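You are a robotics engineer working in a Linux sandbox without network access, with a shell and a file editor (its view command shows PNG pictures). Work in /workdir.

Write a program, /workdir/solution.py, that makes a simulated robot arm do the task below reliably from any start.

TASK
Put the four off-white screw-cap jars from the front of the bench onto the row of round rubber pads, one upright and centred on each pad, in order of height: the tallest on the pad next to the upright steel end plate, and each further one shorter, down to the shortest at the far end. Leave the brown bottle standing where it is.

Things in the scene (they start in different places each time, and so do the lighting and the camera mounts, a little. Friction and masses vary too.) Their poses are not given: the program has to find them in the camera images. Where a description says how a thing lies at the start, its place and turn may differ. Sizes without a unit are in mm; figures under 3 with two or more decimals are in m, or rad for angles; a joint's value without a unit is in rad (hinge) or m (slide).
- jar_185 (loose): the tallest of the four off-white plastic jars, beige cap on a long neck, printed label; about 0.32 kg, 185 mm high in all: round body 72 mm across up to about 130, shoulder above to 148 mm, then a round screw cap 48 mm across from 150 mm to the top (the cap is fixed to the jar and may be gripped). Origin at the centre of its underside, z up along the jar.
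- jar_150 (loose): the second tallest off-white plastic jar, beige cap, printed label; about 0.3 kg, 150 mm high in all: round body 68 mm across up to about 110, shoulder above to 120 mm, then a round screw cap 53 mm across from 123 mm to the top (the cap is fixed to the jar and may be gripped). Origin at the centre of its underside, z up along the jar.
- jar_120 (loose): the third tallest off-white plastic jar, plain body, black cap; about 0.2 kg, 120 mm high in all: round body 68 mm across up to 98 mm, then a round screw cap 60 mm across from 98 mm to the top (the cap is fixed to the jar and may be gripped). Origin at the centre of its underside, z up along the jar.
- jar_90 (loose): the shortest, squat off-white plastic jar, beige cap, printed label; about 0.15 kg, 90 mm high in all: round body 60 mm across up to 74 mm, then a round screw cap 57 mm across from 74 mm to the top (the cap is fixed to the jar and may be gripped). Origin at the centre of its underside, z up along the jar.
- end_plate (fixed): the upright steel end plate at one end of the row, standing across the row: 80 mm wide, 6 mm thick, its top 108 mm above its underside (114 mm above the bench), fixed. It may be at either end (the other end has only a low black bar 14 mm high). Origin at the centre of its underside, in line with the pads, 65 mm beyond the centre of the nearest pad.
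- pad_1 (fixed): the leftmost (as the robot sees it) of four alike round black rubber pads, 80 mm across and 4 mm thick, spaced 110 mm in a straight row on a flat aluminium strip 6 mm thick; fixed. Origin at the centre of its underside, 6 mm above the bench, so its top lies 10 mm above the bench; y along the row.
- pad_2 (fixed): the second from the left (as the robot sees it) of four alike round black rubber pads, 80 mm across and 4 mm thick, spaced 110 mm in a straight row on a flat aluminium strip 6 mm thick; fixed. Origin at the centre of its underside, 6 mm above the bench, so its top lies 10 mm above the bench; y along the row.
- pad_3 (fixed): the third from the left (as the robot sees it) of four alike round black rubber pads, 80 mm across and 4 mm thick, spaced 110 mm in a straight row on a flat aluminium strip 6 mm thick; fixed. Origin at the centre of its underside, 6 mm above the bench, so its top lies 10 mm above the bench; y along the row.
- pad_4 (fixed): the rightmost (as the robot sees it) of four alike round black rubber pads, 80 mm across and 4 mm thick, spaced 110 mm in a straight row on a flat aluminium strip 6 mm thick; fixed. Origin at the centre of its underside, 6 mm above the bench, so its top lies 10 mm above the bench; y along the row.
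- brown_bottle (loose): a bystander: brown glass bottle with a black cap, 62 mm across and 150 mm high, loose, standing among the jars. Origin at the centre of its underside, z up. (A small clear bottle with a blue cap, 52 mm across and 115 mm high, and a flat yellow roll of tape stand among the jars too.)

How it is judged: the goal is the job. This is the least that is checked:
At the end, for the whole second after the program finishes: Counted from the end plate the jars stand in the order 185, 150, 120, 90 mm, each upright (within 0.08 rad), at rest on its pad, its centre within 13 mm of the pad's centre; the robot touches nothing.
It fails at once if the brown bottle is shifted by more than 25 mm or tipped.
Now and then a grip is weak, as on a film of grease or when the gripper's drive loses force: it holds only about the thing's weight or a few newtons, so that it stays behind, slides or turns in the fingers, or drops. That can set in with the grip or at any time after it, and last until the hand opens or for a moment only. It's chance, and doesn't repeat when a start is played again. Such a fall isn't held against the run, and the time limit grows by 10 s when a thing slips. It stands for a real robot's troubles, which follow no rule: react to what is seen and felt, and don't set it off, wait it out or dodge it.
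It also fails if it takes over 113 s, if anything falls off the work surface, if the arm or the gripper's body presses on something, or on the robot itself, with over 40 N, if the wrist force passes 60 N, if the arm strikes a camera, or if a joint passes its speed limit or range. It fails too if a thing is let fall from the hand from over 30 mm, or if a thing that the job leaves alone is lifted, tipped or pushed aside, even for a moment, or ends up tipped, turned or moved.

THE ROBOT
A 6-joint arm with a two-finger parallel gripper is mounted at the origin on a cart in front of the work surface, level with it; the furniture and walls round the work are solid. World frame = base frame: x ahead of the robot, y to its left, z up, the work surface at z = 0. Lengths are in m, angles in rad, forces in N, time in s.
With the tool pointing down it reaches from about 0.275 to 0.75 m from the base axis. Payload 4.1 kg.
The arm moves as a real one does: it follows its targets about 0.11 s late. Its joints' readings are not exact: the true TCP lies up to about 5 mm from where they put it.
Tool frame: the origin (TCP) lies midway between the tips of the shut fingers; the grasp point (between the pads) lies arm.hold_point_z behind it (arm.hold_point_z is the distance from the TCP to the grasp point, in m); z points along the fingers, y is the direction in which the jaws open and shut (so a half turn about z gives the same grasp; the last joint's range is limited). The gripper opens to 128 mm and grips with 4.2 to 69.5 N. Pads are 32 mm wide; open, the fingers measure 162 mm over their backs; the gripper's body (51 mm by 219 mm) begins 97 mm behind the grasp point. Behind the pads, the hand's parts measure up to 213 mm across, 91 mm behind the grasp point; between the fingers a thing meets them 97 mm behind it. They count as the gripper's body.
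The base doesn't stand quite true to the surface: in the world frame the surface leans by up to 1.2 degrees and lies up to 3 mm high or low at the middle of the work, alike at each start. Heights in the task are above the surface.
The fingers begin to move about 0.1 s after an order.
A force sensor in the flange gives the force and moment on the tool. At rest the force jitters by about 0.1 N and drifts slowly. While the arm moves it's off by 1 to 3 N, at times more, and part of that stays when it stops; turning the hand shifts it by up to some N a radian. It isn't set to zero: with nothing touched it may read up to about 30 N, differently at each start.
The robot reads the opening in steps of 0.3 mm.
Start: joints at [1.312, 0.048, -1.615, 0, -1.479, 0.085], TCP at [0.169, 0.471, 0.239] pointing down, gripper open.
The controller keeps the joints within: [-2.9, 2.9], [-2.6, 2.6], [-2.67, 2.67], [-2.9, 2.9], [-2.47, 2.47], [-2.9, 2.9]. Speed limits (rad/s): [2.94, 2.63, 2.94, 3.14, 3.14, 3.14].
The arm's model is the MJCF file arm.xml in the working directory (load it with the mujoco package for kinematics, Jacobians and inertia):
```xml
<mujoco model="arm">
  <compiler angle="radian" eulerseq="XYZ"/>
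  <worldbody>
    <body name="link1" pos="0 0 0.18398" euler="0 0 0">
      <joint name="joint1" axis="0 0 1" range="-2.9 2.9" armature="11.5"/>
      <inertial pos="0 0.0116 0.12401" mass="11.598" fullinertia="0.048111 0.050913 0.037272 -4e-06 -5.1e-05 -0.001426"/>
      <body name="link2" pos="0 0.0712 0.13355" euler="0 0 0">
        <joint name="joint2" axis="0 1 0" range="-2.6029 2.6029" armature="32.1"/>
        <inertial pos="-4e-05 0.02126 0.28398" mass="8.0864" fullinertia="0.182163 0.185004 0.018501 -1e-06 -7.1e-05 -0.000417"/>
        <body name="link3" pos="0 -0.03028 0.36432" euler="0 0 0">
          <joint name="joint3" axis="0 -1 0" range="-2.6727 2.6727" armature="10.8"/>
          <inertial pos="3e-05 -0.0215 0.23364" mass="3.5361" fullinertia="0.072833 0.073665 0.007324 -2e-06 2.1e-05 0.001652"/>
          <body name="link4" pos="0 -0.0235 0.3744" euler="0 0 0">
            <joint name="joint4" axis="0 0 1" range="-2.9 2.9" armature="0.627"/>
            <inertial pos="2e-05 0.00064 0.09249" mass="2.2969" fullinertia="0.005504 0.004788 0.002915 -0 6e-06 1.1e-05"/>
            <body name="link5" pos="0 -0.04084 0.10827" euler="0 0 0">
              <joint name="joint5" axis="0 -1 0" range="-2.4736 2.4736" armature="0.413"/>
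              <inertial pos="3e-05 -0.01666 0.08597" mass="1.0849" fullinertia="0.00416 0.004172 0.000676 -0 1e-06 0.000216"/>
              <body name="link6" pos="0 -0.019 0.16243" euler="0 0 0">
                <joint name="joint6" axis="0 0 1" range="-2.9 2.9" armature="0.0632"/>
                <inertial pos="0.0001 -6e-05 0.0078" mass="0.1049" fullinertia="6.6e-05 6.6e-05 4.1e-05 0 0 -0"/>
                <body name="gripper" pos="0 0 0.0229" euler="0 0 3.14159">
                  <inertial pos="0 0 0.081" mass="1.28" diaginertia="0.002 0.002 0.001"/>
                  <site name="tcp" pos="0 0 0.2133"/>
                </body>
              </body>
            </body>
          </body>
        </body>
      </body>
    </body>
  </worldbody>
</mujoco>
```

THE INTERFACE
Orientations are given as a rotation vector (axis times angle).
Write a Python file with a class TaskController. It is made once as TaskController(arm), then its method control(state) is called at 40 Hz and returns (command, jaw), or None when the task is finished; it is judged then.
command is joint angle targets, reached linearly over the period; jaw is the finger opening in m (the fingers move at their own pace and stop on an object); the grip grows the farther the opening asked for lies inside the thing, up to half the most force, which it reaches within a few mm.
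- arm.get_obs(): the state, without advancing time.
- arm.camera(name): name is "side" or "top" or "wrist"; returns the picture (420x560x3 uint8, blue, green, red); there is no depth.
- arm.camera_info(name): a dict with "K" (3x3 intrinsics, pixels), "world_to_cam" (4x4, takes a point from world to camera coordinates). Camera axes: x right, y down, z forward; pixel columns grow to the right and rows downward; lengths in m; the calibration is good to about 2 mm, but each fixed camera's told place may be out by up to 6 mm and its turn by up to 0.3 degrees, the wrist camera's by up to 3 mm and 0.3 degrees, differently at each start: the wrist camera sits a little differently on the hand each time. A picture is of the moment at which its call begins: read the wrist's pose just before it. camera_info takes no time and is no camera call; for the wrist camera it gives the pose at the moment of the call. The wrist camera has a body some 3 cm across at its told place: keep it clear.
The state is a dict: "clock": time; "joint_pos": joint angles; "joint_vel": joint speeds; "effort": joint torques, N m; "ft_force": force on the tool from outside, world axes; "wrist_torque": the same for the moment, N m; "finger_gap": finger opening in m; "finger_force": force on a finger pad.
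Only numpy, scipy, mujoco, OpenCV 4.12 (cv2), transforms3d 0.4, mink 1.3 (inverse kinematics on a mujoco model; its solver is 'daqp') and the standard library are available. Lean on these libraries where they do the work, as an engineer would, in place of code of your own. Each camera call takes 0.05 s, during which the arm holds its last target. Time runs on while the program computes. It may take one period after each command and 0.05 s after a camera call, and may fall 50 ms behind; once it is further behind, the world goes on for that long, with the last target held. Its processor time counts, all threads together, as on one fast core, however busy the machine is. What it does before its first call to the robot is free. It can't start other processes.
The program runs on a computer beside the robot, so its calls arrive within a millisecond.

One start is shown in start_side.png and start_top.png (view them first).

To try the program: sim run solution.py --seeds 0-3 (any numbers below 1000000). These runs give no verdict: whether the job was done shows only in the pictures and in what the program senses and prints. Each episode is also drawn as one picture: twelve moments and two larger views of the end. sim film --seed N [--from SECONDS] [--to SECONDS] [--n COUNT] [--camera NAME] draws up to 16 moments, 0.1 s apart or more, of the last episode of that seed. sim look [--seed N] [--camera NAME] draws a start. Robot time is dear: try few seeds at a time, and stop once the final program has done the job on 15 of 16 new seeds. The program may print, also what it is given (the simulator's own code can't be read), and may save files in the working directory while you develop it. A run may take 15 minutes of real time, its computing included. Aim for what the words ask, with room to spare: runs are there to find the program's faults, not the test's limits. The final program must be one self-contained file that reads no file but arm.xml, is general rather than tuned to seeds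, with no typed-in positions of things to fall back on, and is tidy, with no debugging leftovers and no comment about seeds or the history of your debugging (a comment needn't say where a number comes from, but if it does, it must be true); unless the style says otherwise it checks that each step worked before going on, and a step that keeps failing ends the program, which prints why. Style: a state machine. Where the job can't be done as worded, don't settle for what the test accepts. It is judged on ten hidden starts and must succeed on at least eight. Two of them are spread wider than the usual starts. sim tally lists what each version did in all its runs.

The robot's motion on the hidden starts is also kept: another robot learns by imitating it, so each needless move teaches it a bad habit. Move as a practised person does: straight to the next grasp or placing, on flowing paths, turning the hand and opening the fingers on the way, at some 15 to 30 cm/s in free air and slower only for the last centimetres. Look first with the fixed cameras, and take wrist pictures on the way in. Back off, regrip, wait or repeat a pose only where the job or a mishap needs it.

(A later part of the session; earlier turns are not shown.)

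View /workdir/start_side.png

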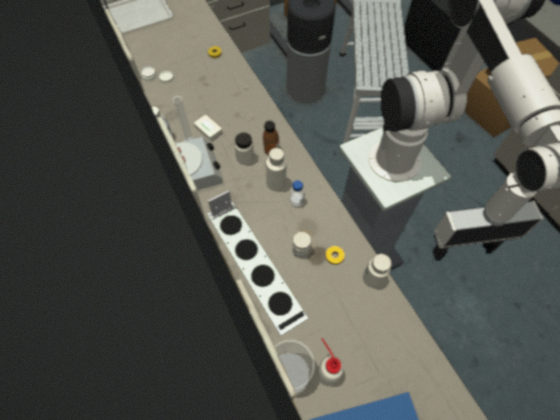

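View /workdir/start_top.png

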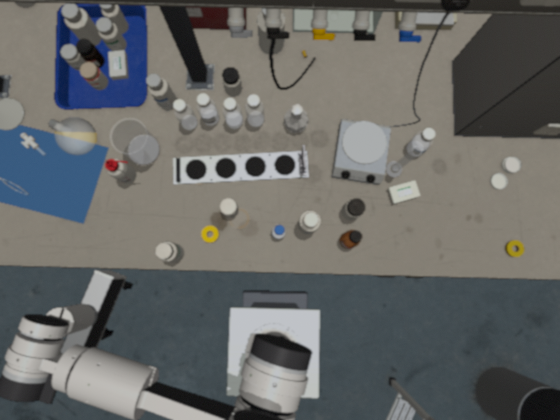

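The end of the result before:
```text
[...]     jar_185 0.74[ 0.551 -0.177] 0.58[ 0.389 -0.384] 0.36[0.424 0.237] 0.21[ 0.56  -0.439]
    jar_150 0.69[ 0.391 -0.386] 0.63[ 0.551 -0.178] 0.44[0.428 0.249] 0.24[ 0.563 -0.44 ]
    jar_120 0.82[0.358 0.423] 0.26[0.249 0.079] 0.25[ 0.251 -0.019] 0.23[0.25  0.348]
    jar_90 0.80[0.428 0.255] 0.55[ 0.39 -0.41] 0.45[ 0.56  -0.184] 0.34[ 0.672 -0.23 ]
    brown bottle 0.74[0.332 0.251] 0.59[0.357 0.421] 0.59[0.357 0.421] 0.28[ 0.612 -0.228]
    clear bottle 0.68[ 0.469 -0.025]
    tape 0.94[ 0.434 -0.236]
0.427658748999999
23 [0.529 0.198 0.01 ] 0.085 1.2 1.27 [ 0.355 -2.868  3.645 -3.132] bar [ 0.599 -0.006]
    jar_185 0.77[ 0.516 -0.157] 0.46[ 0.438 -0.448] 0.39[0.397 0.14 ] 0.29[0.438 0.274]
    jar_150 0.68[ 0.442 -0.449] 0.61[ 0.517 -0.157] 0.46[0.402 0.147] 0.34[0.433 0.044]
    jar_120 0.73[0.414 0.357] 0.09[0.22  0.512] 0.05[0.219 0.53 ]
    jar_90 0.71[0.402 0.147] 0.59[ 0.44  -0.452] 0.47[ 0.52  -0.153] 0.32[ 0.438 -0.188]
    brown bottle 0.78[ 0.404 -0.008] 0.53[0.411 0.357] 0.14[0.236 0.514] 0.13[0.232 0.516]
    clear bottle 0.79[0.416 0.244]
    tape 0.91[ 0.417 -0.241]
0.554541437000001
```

```bash
cd /workdir; cat > exp1.py <<'E'
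import numpy as np, pickle, mujoco, mink
from scipy.spatial.transform import Rotation as Ro
class TaskController:
    def __init__(s, arm):
        s.arm=arm; s.m=mujoco.MjModel.from_xml_path('arm.xml'); s.c=mink.Configuration(s.m)
        s.t=mink.FrameTask('tcp','site',1.0,0.3); s.g=s.run(); s.log=[]; s.pics=[]; s.jaw=0.128
    def control(s, st):
        s.st=st; r=next(s.g,None)
        if r is None: pickle.dump((s.log,s.pics),open('/workdir/data/e1.pkl','wb'))
        else: s.log.append((st,r,s.x.copy()))
        return r
    def ik(s,x):
        s.x=x
        R=Ro.from_euler('ZY',[x[3],np.pi]).as_matrix()
        s.t.set_target(mink.SE3.from_rotation_and_translation(mink.SO3.from_matrix(R),x[:3]))
        for _ in range(2): s.c.integrate_inplace(mink.solve_ik(s.c,[s.t],1.,'daqp',1e-6),1.)
        return s.c.q.copy(),s.jaw
    def pic(s):
        s.pics.append((s.arm.get_obs(),s.arm.camera_info('wrist'),s.arm.camera('wrist')))
    def go(s,x,T,p=None):
        a=s.x.copy();n=int(T*40)
        for i in range(1,n+1):
            yield s.ik(a+(np.array(x)-a)*(.5-.5*np.cos(np.pi*i/n)))
            if p and i==int(p*n): s.pic()
    def run(s):
        s.c.update(s.st['joint_pos']);T=s.c.get_transform_frame_to_world('tcp','site').as_matrix()
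        print(T.round(3)); print((np.linalg.inv(T)@np.linalg.inv(s.arm.camera_info('wrist')['world_to_cam'])).round(4))
        s.x=np.r_[T[:3,3],np.arctan2(-T[1,0],-T[0,0])];y0=s.x[3]-1.227;print(s.x)
        yield from s.go([.42,.167,.24,y0],2.,.7)
        yield from s.go(s.x,.5);s.pic();s.jaw=.11
        yield from s.go([.42,.167,.10,y0],1.5)
        yield from s.go(s.x,.3);s.pic();s.jaw=.05
        yield from s.go(s.x,1.);s.pic()
        yield from s.go([.42,.167,.15,y0],.7)
        yield from s.go([.6,.24,.15,y0],1.5,.5)
        yield from s.go([.63,.25,.13,y0],1.)
        yield from s.go(s.x,.5);s.pic();f=s.st['ft_force'][2]
        while s.st['ft_force'][2]-f<5: yield s.ik(s.x-[0,0,.0005,0])
        yield from s.go(s.x,.7);s.jaw=.1
        yield from s.go(s.x,.7)
        yield from s.go(s.x+[0,0,.12,0],1.)
        yield from s.go(s.x,.3);s.pic()
E
sim run exp1.py --seeds 0; python -c "import matplotlib; print('mpl')"
cat > a1.py <<'E'
import pickle,cv2,numpy as np,mujoco
np.set_printoptions(precision=2,suppress=True,linewidth=200)
log,pics=pickle.load(open('data/e1.pkl','rb'))
ims=[p[2] for p in pics];ims+=[ims[0]*0]*(9-len(ims))
cv2.imwrite('pics/w.png',np.vstack([np.hstack(ims[i:i+3]) for i in (0,3,6)]))
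m=mujoco.MjModel.from_xml_path('arm.xml');d=mujoco.MjData(m)
for i,(st,r,x) in enumerate(log):
    d.qpos[:]=st['joint_pos'];mujoco.mj_kinematics(m,d)
    if i%3==0: print('%.2f'%st['clock'],x[:3]*1e3,d.site_xpos[0]*1e3,st['ft_force'],st['wrist_torque'],r[1],'%.1f %.1f'%(st['finger_gap']*1e3,st['finger_force']))
E
python a1.py
```

View /workdir/pics/w.png

```text
seed 0: ran (14.35 s)
  peaks (forces smoothed over 0.04 s; joint_speed as a share of its limit): {'wrist_N': 47.52, 'joint_speed': 0.24}
  printed:
    [[ 0.337  0.941 -0.     0.169]
     [ 0.941 -0.337 -0.     0.471]
     [-0.    -0.    -1.     0.238]
     [ 0.     0.     0.     1.   ]]
    [[-4.000e-04 -9.754e-01 -2.203e-01  6.810e-02]
     [ 1.000e+00 -2.000e-04 -9.000e-04  9.700e-03]
     [ 8.000e-04 -2.203e-01  9.754e-01 -1.933e-01]
     [ 0.000e+00  0.000e+00  0.000e+00  1.000e+00]]
    [ 0.16851613  0.47071203  0.238499   -1.91459482]
seed 0 drawn, picture: /workdir/pics/film_25_0.png
1 run
0.00 [168.61 470.59 238.5 ] [168.52 470.71 238.5 ] [ 3.34  5.83 -9.73] [ 0.15 -0.19 -0.06] 0.128 128.5 0.0
0.07 [170.06 468.84 238.51] [168.51 470.71 238.5 ] [ 3.37  5.84 -9.96] [ 0.14 -0.19 -0.06] 0.128 128.5 0.0
0.15 [173.24 465.01 238.53] [168.84 470.51 238.71] [ 2.76  6.66 -9.63] [ 0.19 -0.14 -0.06] 0.128 128.3 0.0
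0.23 [178.09 459.15 238.56] [170.62 468.6  238.78] [  2.09   6.72 -10.35] [ 0.19 -0.13 -0.05] 0.128 128.0 0.0
0.30 [184.55 451.35 238.59] [174.28 463.97 238.51] [ 1.81  6.45 -9.09] [ 0.19 -0.12 -0.04] 0.128 128.0 0.0
0.38 [192.53 441.71 238.64] [179.77 456.93 238.24] [ 1.74  8.02 -8.08] [ 0.2  -0.16 -0.06] 0.128 128.0 0.0
0.45 [201.92 430.37 238.7 ] [186.93 448.   238.27] [ 3.44  6.51 -8.97] [ 0.18 -0.14 -0.06] 0.128 128.0 0.0
0.53 [212.6  417.48 238.76] [195.58 437.56 238.6 ] [  3.18   6.48 -11.9 ] [ 0.16 -0.17 -0.06] 0.128 128.0 0.0
0.60 [224.4  403.22 238.83] [205.53 425.8  238.97] [ 2.42  5.72 -9.81] [ 0.15 -0.17 -0.06] 0.128 128.0 0.0
0.68 [237.17 387.8  238.91] [216.67 412.7  239.22] [ 1.47  6.92 -9.6 ] [ 0.16 -0.17 -0.06] 0.128 128.0 0.0
0.75 [250.74 371.42 238.99] [228.82 398.15 239.37] [ 1.67  4.63 -8.74] [ 0.15 -0.19 -0.07] 0.128 128.0 0.0
0.82 [264.9  354.31 239.07] [241.79 382.3  239.51] [ 3.06  4.96 -9.59] [ 0.12 -0.2  -0.07] 0.128 128.0 0.0
0.90 [279.48 336.7  239.16] [255.51 365.59 239.66] [  3.97   4.46 -10.38] [ 0.12 -0.21 -0.07] 0.128 128.0 0.0
0.97 [294.26 318.86 239.25] [269.79 348.24 239.86] [  3.21   4.53 -10.46] [ 0.1  -0.21 -0.07] 0.128 128.0 0.0
1.05 [309.04 301.01 239.34] [284.43 330.49 240.05] [ 5.68  5.17 -9.65] [ 0.07 -0.23 -0.08] 0.128 128.0 0.0
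1.12 [323.61 283.41 239.42] [299.23 312.56 240.23] [ 5.86  5.66 -9.81] [ 0.07 -0.24 -0.08] 0.128 128.0 0.0
1.20 [337.78 266.3  239.51] [313.96 294.7  240.37] [  7.9    5.79 -10.81] [ 0.03 -0.25 -0.08] 0.128 128.0 0.0
1.27 [351.34 249.91 239.59] [328.44 277.14 240.48] [ 5.41  3.74 -9.76] [ 0.02 -0.24 -0.07] 0.128 128.0 0.0
1.35 [364.12 234.49 239.67] [342.32 260.03 240.47] [  5.88   4.87 -12.39] [-0.01 -0.25 -0.07] 0.128 128.0 0.0
1.48 [375.92 220.23 239.74] [363.18 233.89 240.47] [ 8.38  1.35 -9.68] [-0.2  -0.37 -0.09] 0.128 128.0 0.0
1.55 [386.59 207.34 239.8 ] [370.82 224.52 240.36] [ 6.39  4.46 -9.9 ] [ 0.05 -0.2  -0.06] 0.128 128.0 0.0
1.62 [395.99 196.   239.86] [378.97 214.34 240.36] [ 6.91  4.76 -8.52] [ 0.06 -0.2  -0.07] 0.128 128.0 0.0
1.70 [403.97 186.36 239.9 ] [388.66 202.5  240.53] [  6.96   2.32 -10.09] [-0.04 -0.22 -0.06] 0.128 128.0 0.0
1.77 [410.43 178.56 239.94] [397.96 191.34 240.63] [  7.01   3.27 -10.46] [-0.07 -0.26 -0.07] 0.128 128.0 0.0
1.85 [415.28 172.7  239.97] [405.74 181.95 240.56] [  8.61   1.32 -10.62] [-0.08 -0.27 -0.07] 0.128 128.0 0.0
1.93 [418.45 168.87 239.99] [411.8  174.67 240.39] [  9.19   1.9  -10.26] [-0.08 -0.27 -0.08] 0.128 128.0 0.0
2.00 [419.9  167.12 240.  ] [416.19 169.84 240.25] [  7.52   1.25 -10.2 ] [-0.08 -0.25 -0.07] 0.128 128.0 0.0
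2.08 [420. 167. 240.] [418.87 167.26 240.1 ] [  7.42   1.11 -10.47] [-0.09 -0.24 -0.07] 0.128 128.0 0.0
2.15 [420. 167. 240.] [419.81 166.64 239.95] [  7.18   1.98 -11.09] [-0.06 -0.24 -0.07] 0.128 128.0 0.0
2.23 [420. 167. 240.] [419.79 166.8  239.92] [  6.73   2.13 -10.42] [-0.03 -0.21 -0.06] 0.128 128.0 0.0
2.30 [420. 167. 240.] [419.68 167.06 239.91] [  6.54   2.47 -10.45] [-0.01 -0.19 -0.05] 0.128 128.0 0.0
2.38 [420. 167. 240.] [419.62 167.22 239.91] [  6.72   1.82 -10.71] [-0.03 -0.2  -0.06] 0.128 128.0 0.0
2.45 [420. 167. 240.] [419.61 167.24 239.92] [  6.74   2.16 -10.81] [-0.03 -0.21 -0.06] 0.128 128.0 0.0
2.52 [420. 167. 240.] [419.61 167.24 239.91] [  6.79   1.88 -10.71] [-0.03 -0.2  -0.06] 0.128 128.0 0.0
2.65 [420.   167.   239.14] [419.72 167.29 240.01] [  7.37   1.94 -10.81] [-0.04 -0.22 -0.06] 0.11 128.0 0.0
2.73 [420.   167.   236.57] [419.99 167.43 240.03] [  6.94   1.93 -11.27] [-0.04 -0.19 -0.06] 0.11 126.5 0.0
2.80 [420.   167.   232.37] [420.73 167.81 239.47] [  7.68   1.64 -10.22] [-0.05 -0.22 -0.06] 0.11 115.7 0.0
2.88 [420.   167.   226.63] [421.11 168.   236.87] [ 7.67  1.3  -9.51] [-0.03 -0.23 -0.07] 0.11 111.1 0.0
2.95 [420.  167.  219.5] [420.88 167.81 231.81] [ 8.04  1.92 -8.51] [-0.03 -0.23 -0.07] 0.11 110.3 0.0
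3.02 [420.   167.   211.14] [420.38 167.44 224.83] [ 7.47  0.47 -8.4 ] [-0.05 -0.23 -0.06] 0.11 110.1 0.0
3.10 [420.   167.   201.78] [419.98 167.14 216.63] [ 8.14  2.69 -9.08] [-0.05 -0.22 -0.06] 0.11 110.1 0.0
3.17 [420.   167.   191.63] [419.81 166.99 207.63] [  6.93   1.49 -10.23] [-0.03 -0.22 -0.06] 0.11 110.1 0.0
3.25 [420.   167.   180.95] [419.79 166.94 197.93] [ 7.61  1.19 -8.99] [-0.04 -0.23 -0.07] 0.11 110.1 0.0
3.33 [420. 167. 170.] [419.79 166.92 187.61] [  8.5    0.37 -10.09] [-0.03 -0.22 -0.06] 0.11 110.1 0.0
3.40 [420.   167.   159.05] [419.74 166.89 176.82] [ 6.32  1.15 -8.98] [-0.03 -0.2  -0.06] 0.11 110.1 0.0
3.48 [420.   167.   148.37] [419.61 166.81 165.77] [  7.3    1.96 -10.3 ] [-0.03 -0.22 -0.06] 0.11 110.1 0.0
3.55 [420.   167.   138.22] [419.43 166.73 154.75] [  7.64   0.78 -11.02] [-0.03 -0.21 -0.06] 0.11 110.1 0.0
3.62 [420.   167.   128.86] [419.26 166.64 144.08] [  6.78   0.86 -11.5 ] [-0.06 -0.23 -0.06] 0.11 110.1 0.0
3.70 [420.  167.  120.5] [419.16 166.58 134.09] [ 7.34  1.13 -9.78] [-0.04 -0.23 -0.07] 0.11 110.1 0.0
3.77 [420.   167.   113.37] [419.23 166.62 125.13] [ 7.58  0.64 -9.46] [-0.05 -0.23 -0.07] 0.11 110.1 0.0
3.85 [420.   167.   107.63] [419.4  166.69 117.34] [ 7.73  1.21 -9.57] [-0.04 -0.22 -0.06] 0.11 110.1 0.0
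3.92 [420.   167.   103.43] [419.53 166.76 110.82] [  6.57   2.23 -10.54] [-0.02 -0.21 -0.05] 0.11 110.1 0.0
4.00 [420.   167.   100.86] [419.59 166.79 105.69] [  6.35   2.55 -10.16] [-0.01 -0.22 -0.06] 0.11 110.1 0.0
4.08 [420. 167. 100.] [419.63 166.81 102.13] [ 7.55  1.63 -9.77] [-0.03 -0.22 -0.06] 0.11 110.1 0.0
4.15 [420. 167. 100.] [419.67 166.84 100.24] [  7.42   1.76 -10.2 ] [-0.03 -0.23 -0.07] 0.11 110.1 0.0
4.22 [420. 167. 100.] [419.88 166.94  99.92] [ 8.    1.65 -9.64] [-0.02 -0.26 -0.07] 0.11 110.1 0.0
4.30 [420. 167. 100.] [420.   167.    99.96] [ 7.81  1.77 -9.88] [-0.03 -0.25 -0.07] 0.11 110.1 0.0
4.38 [420. 167. 100.] [420.07 167.04 100.05] [  7.55   1.8  -10.13] [-0.04 -0.23 -0.07] 0.11 110.1 0.0
4.50 [420. 167. 100.] [420.12 167.06 100.15] [  7.72   1.69 -10.04] [-0.04 -0.23 -0.06] 0.05 110.1 0.0
4.58 [420. 167. 100.] [420.13 167.07 100.16] [  7.49   1.68 -10.18] [-0.04 -0.23 -0.07] 0.05 108.5 0.0
4.65 [420. 167. 100.] [420.13 167.07 100.16] [  7.66   1.87 -10.09] [-0.04 -0.23 -0.07] 0.05 97.0 0.0
4.72 [420. 167. 100.] [420.13 167.06 100.16] [  7.72   1.71 -10.2 ] [-0.05 -0.23 -0.07] 0.05 81.9 0.0
4.80 [420. 167. 100.] [420.22 167.08 100.18] [ 7.52  1.97 -9.81] [ 0.16 -0.22 -0.06] 0.05 70.4 34.7
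4.88 [420. 167. 100.] [420.22 167.08 100.18] [ 7.25  1.58 -9.35] [ 0.05 -0.21 -0.06] 0.05 70.4 34.7
4.95 [420. 167. 100.] [420.22 167.08 100.18] [ 7.28  1.84 -9.3 ] [ 0.04 -0.2  -0.06] 0.05 70.4 34.7
5.03 [420. 167. 100.] [420.22 167.08 100.18] [ 7.03  1.77 -9.35] [ 0.04 -0.2  -0.06] 0.05 70.4 34.7
5.10 [420. 167. 100.] [420.22 167.08 100.18] [ 7.17  1.61 -9.34] [ 0.04 -0.19 -0.06] 0.05 70.4 34.7
5.17 [420. 167. 100.] [420.22 167.08 100.18] [ 7.02  1.62 -9.2 ] [ 0.03 -0.2  -0.06] 0.05 70.4 34.7
5.25 [420. 167. 100.] [420.22 167.08 100.17] [ 6.95  1.33 -9.27] [ 0.04 -0.19 -0.06] 0.05 70.4 34.7
5.33 [420. 167. 100.] [420.22 167.08 100.17] [ 7.28  1.66 -9.25] [ 0.04 -0.2  -0.06] 0.05 70.4 34.7
5.40 [420. 167. 100.] [420.22 167.08 100.17] [ 7.04  1.84 -9.39] [ 0.04 -0.2  -0.06] 0.05 70.4 34.7
5.53 [420.   167.   100.63] [420.22 167.08 100.17] [ 7.13  1.44 -9.31] [ 0.04 -0.2  -0.07] 0.05 70.4 34.7
5.60 [420.   167.   103.83] [420.21 167.08 100.19] [  6.93   1.55 -10.86] [ 0.06 -0.19 -0.06] 0.05 70.4 34.7
5.67 [420.   167.   109.41] [419.44 166.68 100.75] [  8.14   1.54 -12.56] [-0.03 -0.26 -0.07] 0.05 70.4 34.7
5.75 [420.   167.   116.74] [418.22 166.06 103.7 ] [  7.46   1.16 -12.98] [-0.04 -0.21 -0.06] 0.05 70.4 34.7
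5.83 [420. 167. 125.] [418.35 166.13 109.99] [  7.49   0.81 -13.15] [-0.05 -0.21 -0.06] 0.05 70.4 34.7
5.90 [420.   167.   133.26] [419.41 166.66 118.82] [  6.96  -0.31 -11.63] [-0.05 -0.22 -0.06] 0.05 70.4 34.7
5.97 [420.   167.   140.59] [420.55 167.25 128.53] [  7.93   1.24 -11.24] [-0.01 -0.24 -0.06] 0.05 70.4 34.7
6.05 [420.   167.   146.17] [421.26 167.61 137.47] [  7.32   1.76 -11.72] [-0.03 -0.23 -0.05] 0.05 70.4 34.7
6.12 [420.   167.   149.37] [421.49 167.73 144.55] [  7.31   1.87 -11.89] [-0.04 -0.23 -0.07] 0.05 70.4 34.7
6.20 [420.12 167.05 150.  ] [421.42 167.69 149.13] [  7.75   1.39 -11.41] [-0.05 -0.24 -0.06] 0.05 70.4 34.7
6.28 [421.97 167.8  150.  ] [421.19 167.57 150.95] [  7.23   1.67 -12.11] [-0.04 -0.23 -0.07] 0.05 70.4 34.7
6.35 [425.98 169.42 150.  ] [421.01 167.47 150.76] [  7.1    1.75 -12.23] [-0.05 -0.18 -0.07] 0.05 70.4 34.7
6.42 [432.06 171.89 150.  ] [422.33 167.95 150.12] [  5.59   1.22 -12.98] [-0.07 -0.12 -0.06] 0.05 70.4 34.7
6.50 [440.06 175.13 150.  ] [426.65 169.68 149.94] [  5.04   0.83 -12.75] [-0.08 -0.12 -0.06] 0.05 70.4 34.7
6.58 [449.78 179.08 150.  ] [433.89 172.63 150.14] [  5.75   1.16 -12.24] [-0.04 -0.16 -0.06] 0.05 70.4 34.7
6.65 [460.98 183.62 150.  ] [443.21 176.44 150.18] [  8.     1.05 -12.58] [-0.05 -0.2  -0.06] 0.05 70.4 34.7
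6.72 [473.39 188.65 150.  ] [453.61 180.64 149.89] [  7.72   1.18 -11.62] [-0.05 -0.19 -0.06] 0.05 70.4 34.7
6.80 [486.71 194.05 150.  ] [465.04 185.24 149.5 ] [  6.09   1.1  -12.91] [-0.04 -0.17 -0.06] 0.05 70.4 34.7
6.88 [500.59 199.68 150.  ] [477.65 190.33 149.22] [  7.58   1.21 -10.79] [-0.03 -0.2  -0.07] 0.05 70.4 34.7
6.95 [514.71 205.41 150.  ] [491.19 195.8  149.03] [  6.25   1.27 -11.4 ] [-0.05 -0.2  -0.06] 0.05 70.4 34.7
7.08 [528.71 211.09 150.  ] [512.05 204.29 147.97] [  8.52   2.36 -11.29] [ 0.06 -0.4  -0.07] 0.05 70.4 34.7
7.15 [542.25 216.58 150.  ] [519.92 207.37 147.3 ] [  6.36   1.47 -11.32] [-0.11 -0.07 -0.06] 0.05 70.4 34.7
7.22 [555.   221.75 150.  ] [531.58 212.09 148.21] [  6.61   1.31 -12.55] [-0.1  -0.14 -0.06] 0.05 70.4 34.7
7.30 [566.64 226.47 150.  ] [546.08 218.05 149.24] [  7.35   1.11 -12.55] [-0.05 -0.27 -0.07] 0.05 70.4 34.7
7.38 [576.88 230.62 150.  ] [559.74 223.63 149.09] [  8.57   2.06 -12.  ] [-0.   -0.29 -0.06] 0.05 70.4 34.7
7.45 [585.48 234.11 150.  ] [571.23 228.26 148.11] [  7.47   2.82 -12.56] [-0.03 -0.3  -0.07] 0.05 70.4 34.7
7.53 [592.22 236.84 150.  ] [580.77 232.07 147.16] [  8.1    2.42 -12.5 ] [-0.01 -0.3  -0.07] 0.05 70.4 34.7
7.60 [596.93 238.76 150.  ] [588.71 235.27 146.72] [  8.05   2.06 -13.12] [-0.   -0.31 -0.06] 0.05 70.4 34.7
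7.67 [599.51 239.8  150.  ] [594.96 237.81 146.66] [  6.81   2.13 -12.54] [ 0.   -0.3  -0.06] 0.05 70.4 34.7
7.75 [600.05 240.02 149.97] [599.   239.46 146.82] [  7.57   2.18 -12.36] [ 0.   -0.33 -0.06] 0.05 70.4 34.7
7.83 [600.73 240.24 149.51] [600.49 240.08 147.34] [  7.91   2.02 -12.68] [-0.   -0.3  -0.07] 0.05 70.4 34.7
7.90 [602.21 240.74 148.53] [600.28 239.99 148.14] [  7.35   2.17 -12.03] [-0.03 -0.23 -0.07] 0.05 70.4 34.7
7.97 [604.39 241.46 147.07] [600.47 240.08 149.05] [  6.61   1.25 -12.2 ] [-0.05 -0.19 -0.07] 0.05 70.4 34.7
8.05 [607.16 242.39 145.22] [601.86 240.58 149.42] [  7.05   2.19 -12.63] [-0.05 -0.19 -0.07] 0.05 70.4 34.7
8.12 [610.36 243.45 143.09] [604.61 241.56 148.77] [  6.42   1.83 -11.42] [-0.04 -0.19 -0.07] 0.05 70.4 34.7
8.20 [613.82 244.61 140.78] [608.01 242.71 146.55] [  6.4    1.81 -11.35] [-0.04 -0.22 -0.06] 0.05 70.4 34.7
8.28 [617.35 245.78 138.44] [611.57 243.87 143.17] [  7.52   1.78 -11.88] [-0.02 -0.23 -0.06] 0.05 70.4 34.7
8.35 [620.74 246.91 136.17] [614.91 244.9  139.53] [  6.54   0.36 -11.63] [-0.04 -0.24 -0.06] 0.05 70.4 34.7
8.43 [623.82 247.94 134.12] [618.21 245.96 136.43] [  7.08   1.23 -11.9 ] [-0.03 -0.23 -0.06] 0.05 70.4 34.7
8.50 [626.41 248.8  132.4 ] [621.51 247.05 134.15] [  7.67   2.11 -12.44] [-0.02 -0.26 -0.06] 0.05 70.4 34.7
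8.57 [628.37 249.46 131.09] [624.6  248.11 132.54] [  7.33   1.34 -13.04] [-0.03 -0.24 -0.06] 0.05 70.4 34.7
8.65 [629.59 249.86 130.28] [627.16 249.   131.35] [  7.22   0.44 -12.68] [-0.03 -0.24 -0.06] 0.05 70.4 34.7
8.72 [630. 250. 130.] [628.96 249.61 130.43] [  7.99   1.72 -11.9 ] [-0.03 -0.26 -0.06] 0.05 70.4 34.7
8.80 [630. 250. 130.] [629.88 249.93 129.85] [  7.84   1.77 -12.45] [-0.02 -0.26 -0.07] 0.05 70.4 34.7
8.88 [630. 250. 130.] [630.03 249.99 129.73] [  7.11   1.6  -12.66] [-0.03 -0.22 -0.06] 0.05 70.4 34.7
8.95 [630. 250. 130.] [630.09 250.01 129.93] [  6.54   1.58 -12.23] [-0.04 -0.22 -0.06] 0.05 70.4 34.7
9.03 [630. 250. 130.] [630.16 250.04 130.22] [  6.86   1.25 -12.02] [-0.04 -0.22 -0.06] 0.05 70.4 34.7
9.10 [630. 250. 130.] [630.2  250.06 130.4 ] [  6.68   1.49 -12.24] [-0.05 -0.21 -0.06] 0.05 70.4 34.7
9.18 [630. 250. 130.] [630.18 250.05 130.41] [  6.74   1.25 -12.08] [-0.05 -0.21 -0.06] 0.05 70.4 34.7
9.25 [630.  250.  129.5] [630.15 250.04 130.38] [  6.71   1.31 -12.05] [-0.04 -0.21 -0.06] 0.05 70.4 34.7
9.38 [630. 250. 128.] [630.12 250.02 130.34] [  6.92   1.35 -11.91] [-0.05 -0.21 -0.07] 0.05 70.4 34.7
9.45 [630.  250.  126.5] [630.32 250.12 129.93] [  6.76   1.38 -11.81] [-0.04 -0.21 -0.06] 0.05 70.4 34.7
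9.53 [630. 250. 125.] [630.44 250.18 128.84] [  7.53   1.44 -12.39] [-0.04 -0.24 -0.06] 0.05 70.4 34.7
9.60 [630.  250.  123.5] [630.22 250.08 127.08] [  7.73   0.92 -11.12] [-0.05 -0.22 -0.07] 0.05 70.4 34.7
9.68 [630. 250. 122.] [629.99 249.97 125.03] [  7.36   0.41 -11.32] [-0.06 -0.22 -0.06] 0.05 70.4 34.7
9.75 [630.  250.  120.5] [629.88 249.92 123.07] [  7.26   0.81 -12.26] [-0.05 -0.23 -0.06] 0.05 70.4 34.7
9.82 [630. 250. 119.] [629.88 249.91 121.35] [  7.97   1.43 -12.  ] [-0.04 -0.25 -0.07] 0.05 70.4 34.7
9.90 [630.  250.  117.5] [629.94 249.94 119.84] [  6.86   1.76 -11.82] [-0.03 -0.23 -0.06] 0.05 70.4 34.7
9.97 [630. 250. 116.] [629.99 249.96 118.44] [  6.48   1.24 -11.71] [-0.05 -0.22 -0.06] 0.05 70.4 34.7
10.05 [630.  250.  114.5] [630.02 249.98 117.03] [  6.86   2.27 -12.25] [-0.02 -0.22 -0.06] 0.05 70.4 34.7
10.12 [630. 250. 113.] [630.03 249.99 115.57] [  7.88   2.67 -12.19] [-0.   -0.25 -0.07] 0.05 70.4 34.7
10.20 [630.  250.  111.5] [630.03 249.98 114.05] [  7.21   1.8  -12.45] [-0.04 -0.23 -0.06] 0.05 70.4 34.7
10.28 [630. 250. 110.] [630.02 249.98 112.52] [  7.21   0.71 -12.05] [-0.06 -0.24 -0.07] 0.05 70.4 34.7
10.35 [630. 250. 110.] [630.66 249.96 112.24] [ 6.16 -0.99 13.25] [-0.37  0.14 -0.03] 0.05 70.4 34.8
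10.43 [630. 250. 110.] [630.97 250.02 112.25] [ 5.77 -1.02 13.6 ] [-0.62  0.29 -0.03] 0.05 70.4 34.7
10.50 [630. 250. 110.] [631.03 250.03 112.26] [ 5.44 -0.79 13.85] [-0.66  0.33 -0.03] 0.05 70.4 34.7
10.57 [630. 250. 110.] [631.05 250.03 112.25] [ 5.05 -0.97 13.79] [-0.66  0.34 -0.04] 0.05 70.4 34.7
10.65 [630. 250. 110.] [631.05 250.03 112.25] [ 5.37 -0.8  13.89] [-0.66  0.34 -0.03] 0.05 70.4 34.7
10.72 [630. 250. 110.] [631.06 250.03 112.26] [ 5.07 -1.15 13.6 ] [-0.67  0.34 -0.03] 0.05 70.4 34.7
10.80 [630. 250. 110.] [631.06 250.03 112.26] [ 5.26 -0.84 13.62] [-0.67  0.35 -0.04] 0.05 70.4 34.7
10.88 [630. 250. 110.] [631.06 250.03 112.26] [ 5.39 -0.88 13.84] [-0.66  0.34 -0.03] 0.05 70.4 34.7
10.95 [630. 250. 110.] [631.06 250.04 112.27] [ 5.26 -0.88 13.82] [-0.67  0.34 -0.04] 0.05 70.4 34.7
11.03 [630. 250. 110.] [631.06 250.04 112.26] [ 5.16 -0.75 13.87] [-0.66  0.34 -0.03] 0.1 70.4 34.7
11.10 [630. 250. 110.] [631.06 250.04 112.26] [ 5.32 -1.14 13.86] [-0.67  0.34 -0.03] 0.1 70.4 34.7
11.18 [630. 250. 110.] [631.08 250.19 111.44] [ 6.82  2.18 -9.18] [-0.09 -0.31 -0.09] 0.1 79.1 0.5
11.25 [630. 250. 110.] [631.13 243.94 111.85] [  3.   -37.07  20.77] [-7.19  0.41 -0.28] 0.1 92.7 19.7
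11.32 [630. 250. 110.] [631.04 241.19 112.12] [  0.31 -36.25  16.37] [-7.13  0.91 -0.13] 0.1 98.0 19.4
11.40 [630. 250. 110.] [631.03 240.62 112.15] [ -0.57 -35.24  16.37] [-7.02  1.22 -0.04] 0.1 99.3 19.3
11.47 [630. 250. 110.] [631.02 240.54 112.16] [  0.29 -36.8   16.15] [-7.4   1.08 -0.1 ] 0.1 99.6 20.1
11.55 [630. 250. 110.] [631.01 240.51 112.15] [  0.32 -36.23  16.62] [-7.34  1.12 -0.08] 0.1 99.6 20.0
11.62 [630. 250. 110.] [631.01 240.51 112.16] [ -0.02 -36.56  16.74] [-7.35  1.11 -0.09] 0.1 99.6 20.1
11.70 [630.   250.   110.18] [631.02 240.51 112.16] [  0.09 -36.64  16.26] [-7.36  1.1  -0.09] 0.1 99.6 20.1
11.78 [630.   250.   112.94] [631.01 240.5  112.15] [  0.9  -36.27  16.42] [-7.31  0.97 -0.12] 0.1 99.6 19.9
11.85 [630.   250.   118.84] [630.93 240.47 112.32] [  6.45 -33.71   3.54] [-7.42 -0.25 -0.44] 0.1 99.6 17.9
11.93 [630.   250.   127.57] [630.58 240.42 113.08] [ 17.52 -25.98 -30.69] [-7.69 -2.22 -0.96] 0.1 99.6 12.8
12.00 [630.   250.   138.65] [628.9  240.76 116.24] [ 13.05 -19.01 -27.71] [-5.58 -1.32 -0.59] 0.1 99.8 9.0
12.07 [630.   250.   151.46] [627.69 245.66 124.77] [  7.17   3.28 -12.59] [ 0.09 -0.18 -0.07] 0.1 99.8 0.0
12.15 [630.   250.   165.29] [628.59 248.21 138.7 ] [  9.23   1.35 -10.96] [-0.02 -0.26 -0.07] 0.1 100.1 0.0
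12.22 [630.   250.   179.39] [629.78 249.64 154.57] [ 7.52  1.7  -9.05] [-0.01 -0.24 -0.06] 0.1 100.1 0.0
12.30 [630.   250.   192.96] [630.43 250.16 170.06] [  6.87   2.21 -10.69] [-0.04 -0.22 -0.06] 0.1 100.1 0.0
12.38 [630.   250.   205.27] [630.63 250.24 184.53] [  6.92   1.89 -10.82] [-0.04 -0.22 -0.06] 0.1 100.1 0.0
12.45 [630.   250.   215.62] [630.78 250.32 197.86] [ 5.46  1.86 -8.71] [-0.05 -0.21 -0.06] 0.1 100.1 0.0
12.53 [630.   250.   223.46] [631.03 250.44 209.71] [ 6.75  3.18 -9.73] [-0.04 -0.22 -0.07] 0.1 100.1 0.0
12.60 [630.   250.   228.34] [631.2  250.52 219.42] [ 7.92  2.78 -8.77] [-0.05 -0.22 -0.07] 0.1 100.1 0.0
12.68 [630. 250. 230.] [631.26 250.54 226.28] [ 6.95  1.31 -9.7 ] [-0.04 -0.22 -0.06] 0.1 100.1 0.0
12.75 [630. 250. 230.] [631.16 250.56 230.01] [ 6.71  1.77 -8.54] [-0.02 -0.22 -0.07] 0.1 100.1 0.0
12.82 [630. 250. 230.] [630.71 250.36 230.63] [  8.01   1.99 -10.08] [-0.03 -0.24 -0.07] 0.1 100.1 0.0
12.90 [630. 250. 230.] [629.98 250.06 229.99] [  7.48   1.7  -10.14] [-0.05 -0.23 -0.06] 0.1 100.1 0.0
12.97 [630. 250. 230.] [629.5  249.85 229.41] [ 7.91  1.14 -9.85] [-0.06 -0.23 -0.07] 0.1 100.1 0.0
Traceback (most recent call last):
  File "<string>", line 1, in <module>
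    import matplotlib; print('mpl')
    ^^^^^^^^^^^^^^^^^
ModuleNotFoundError: No module named 'matplotlib'
```

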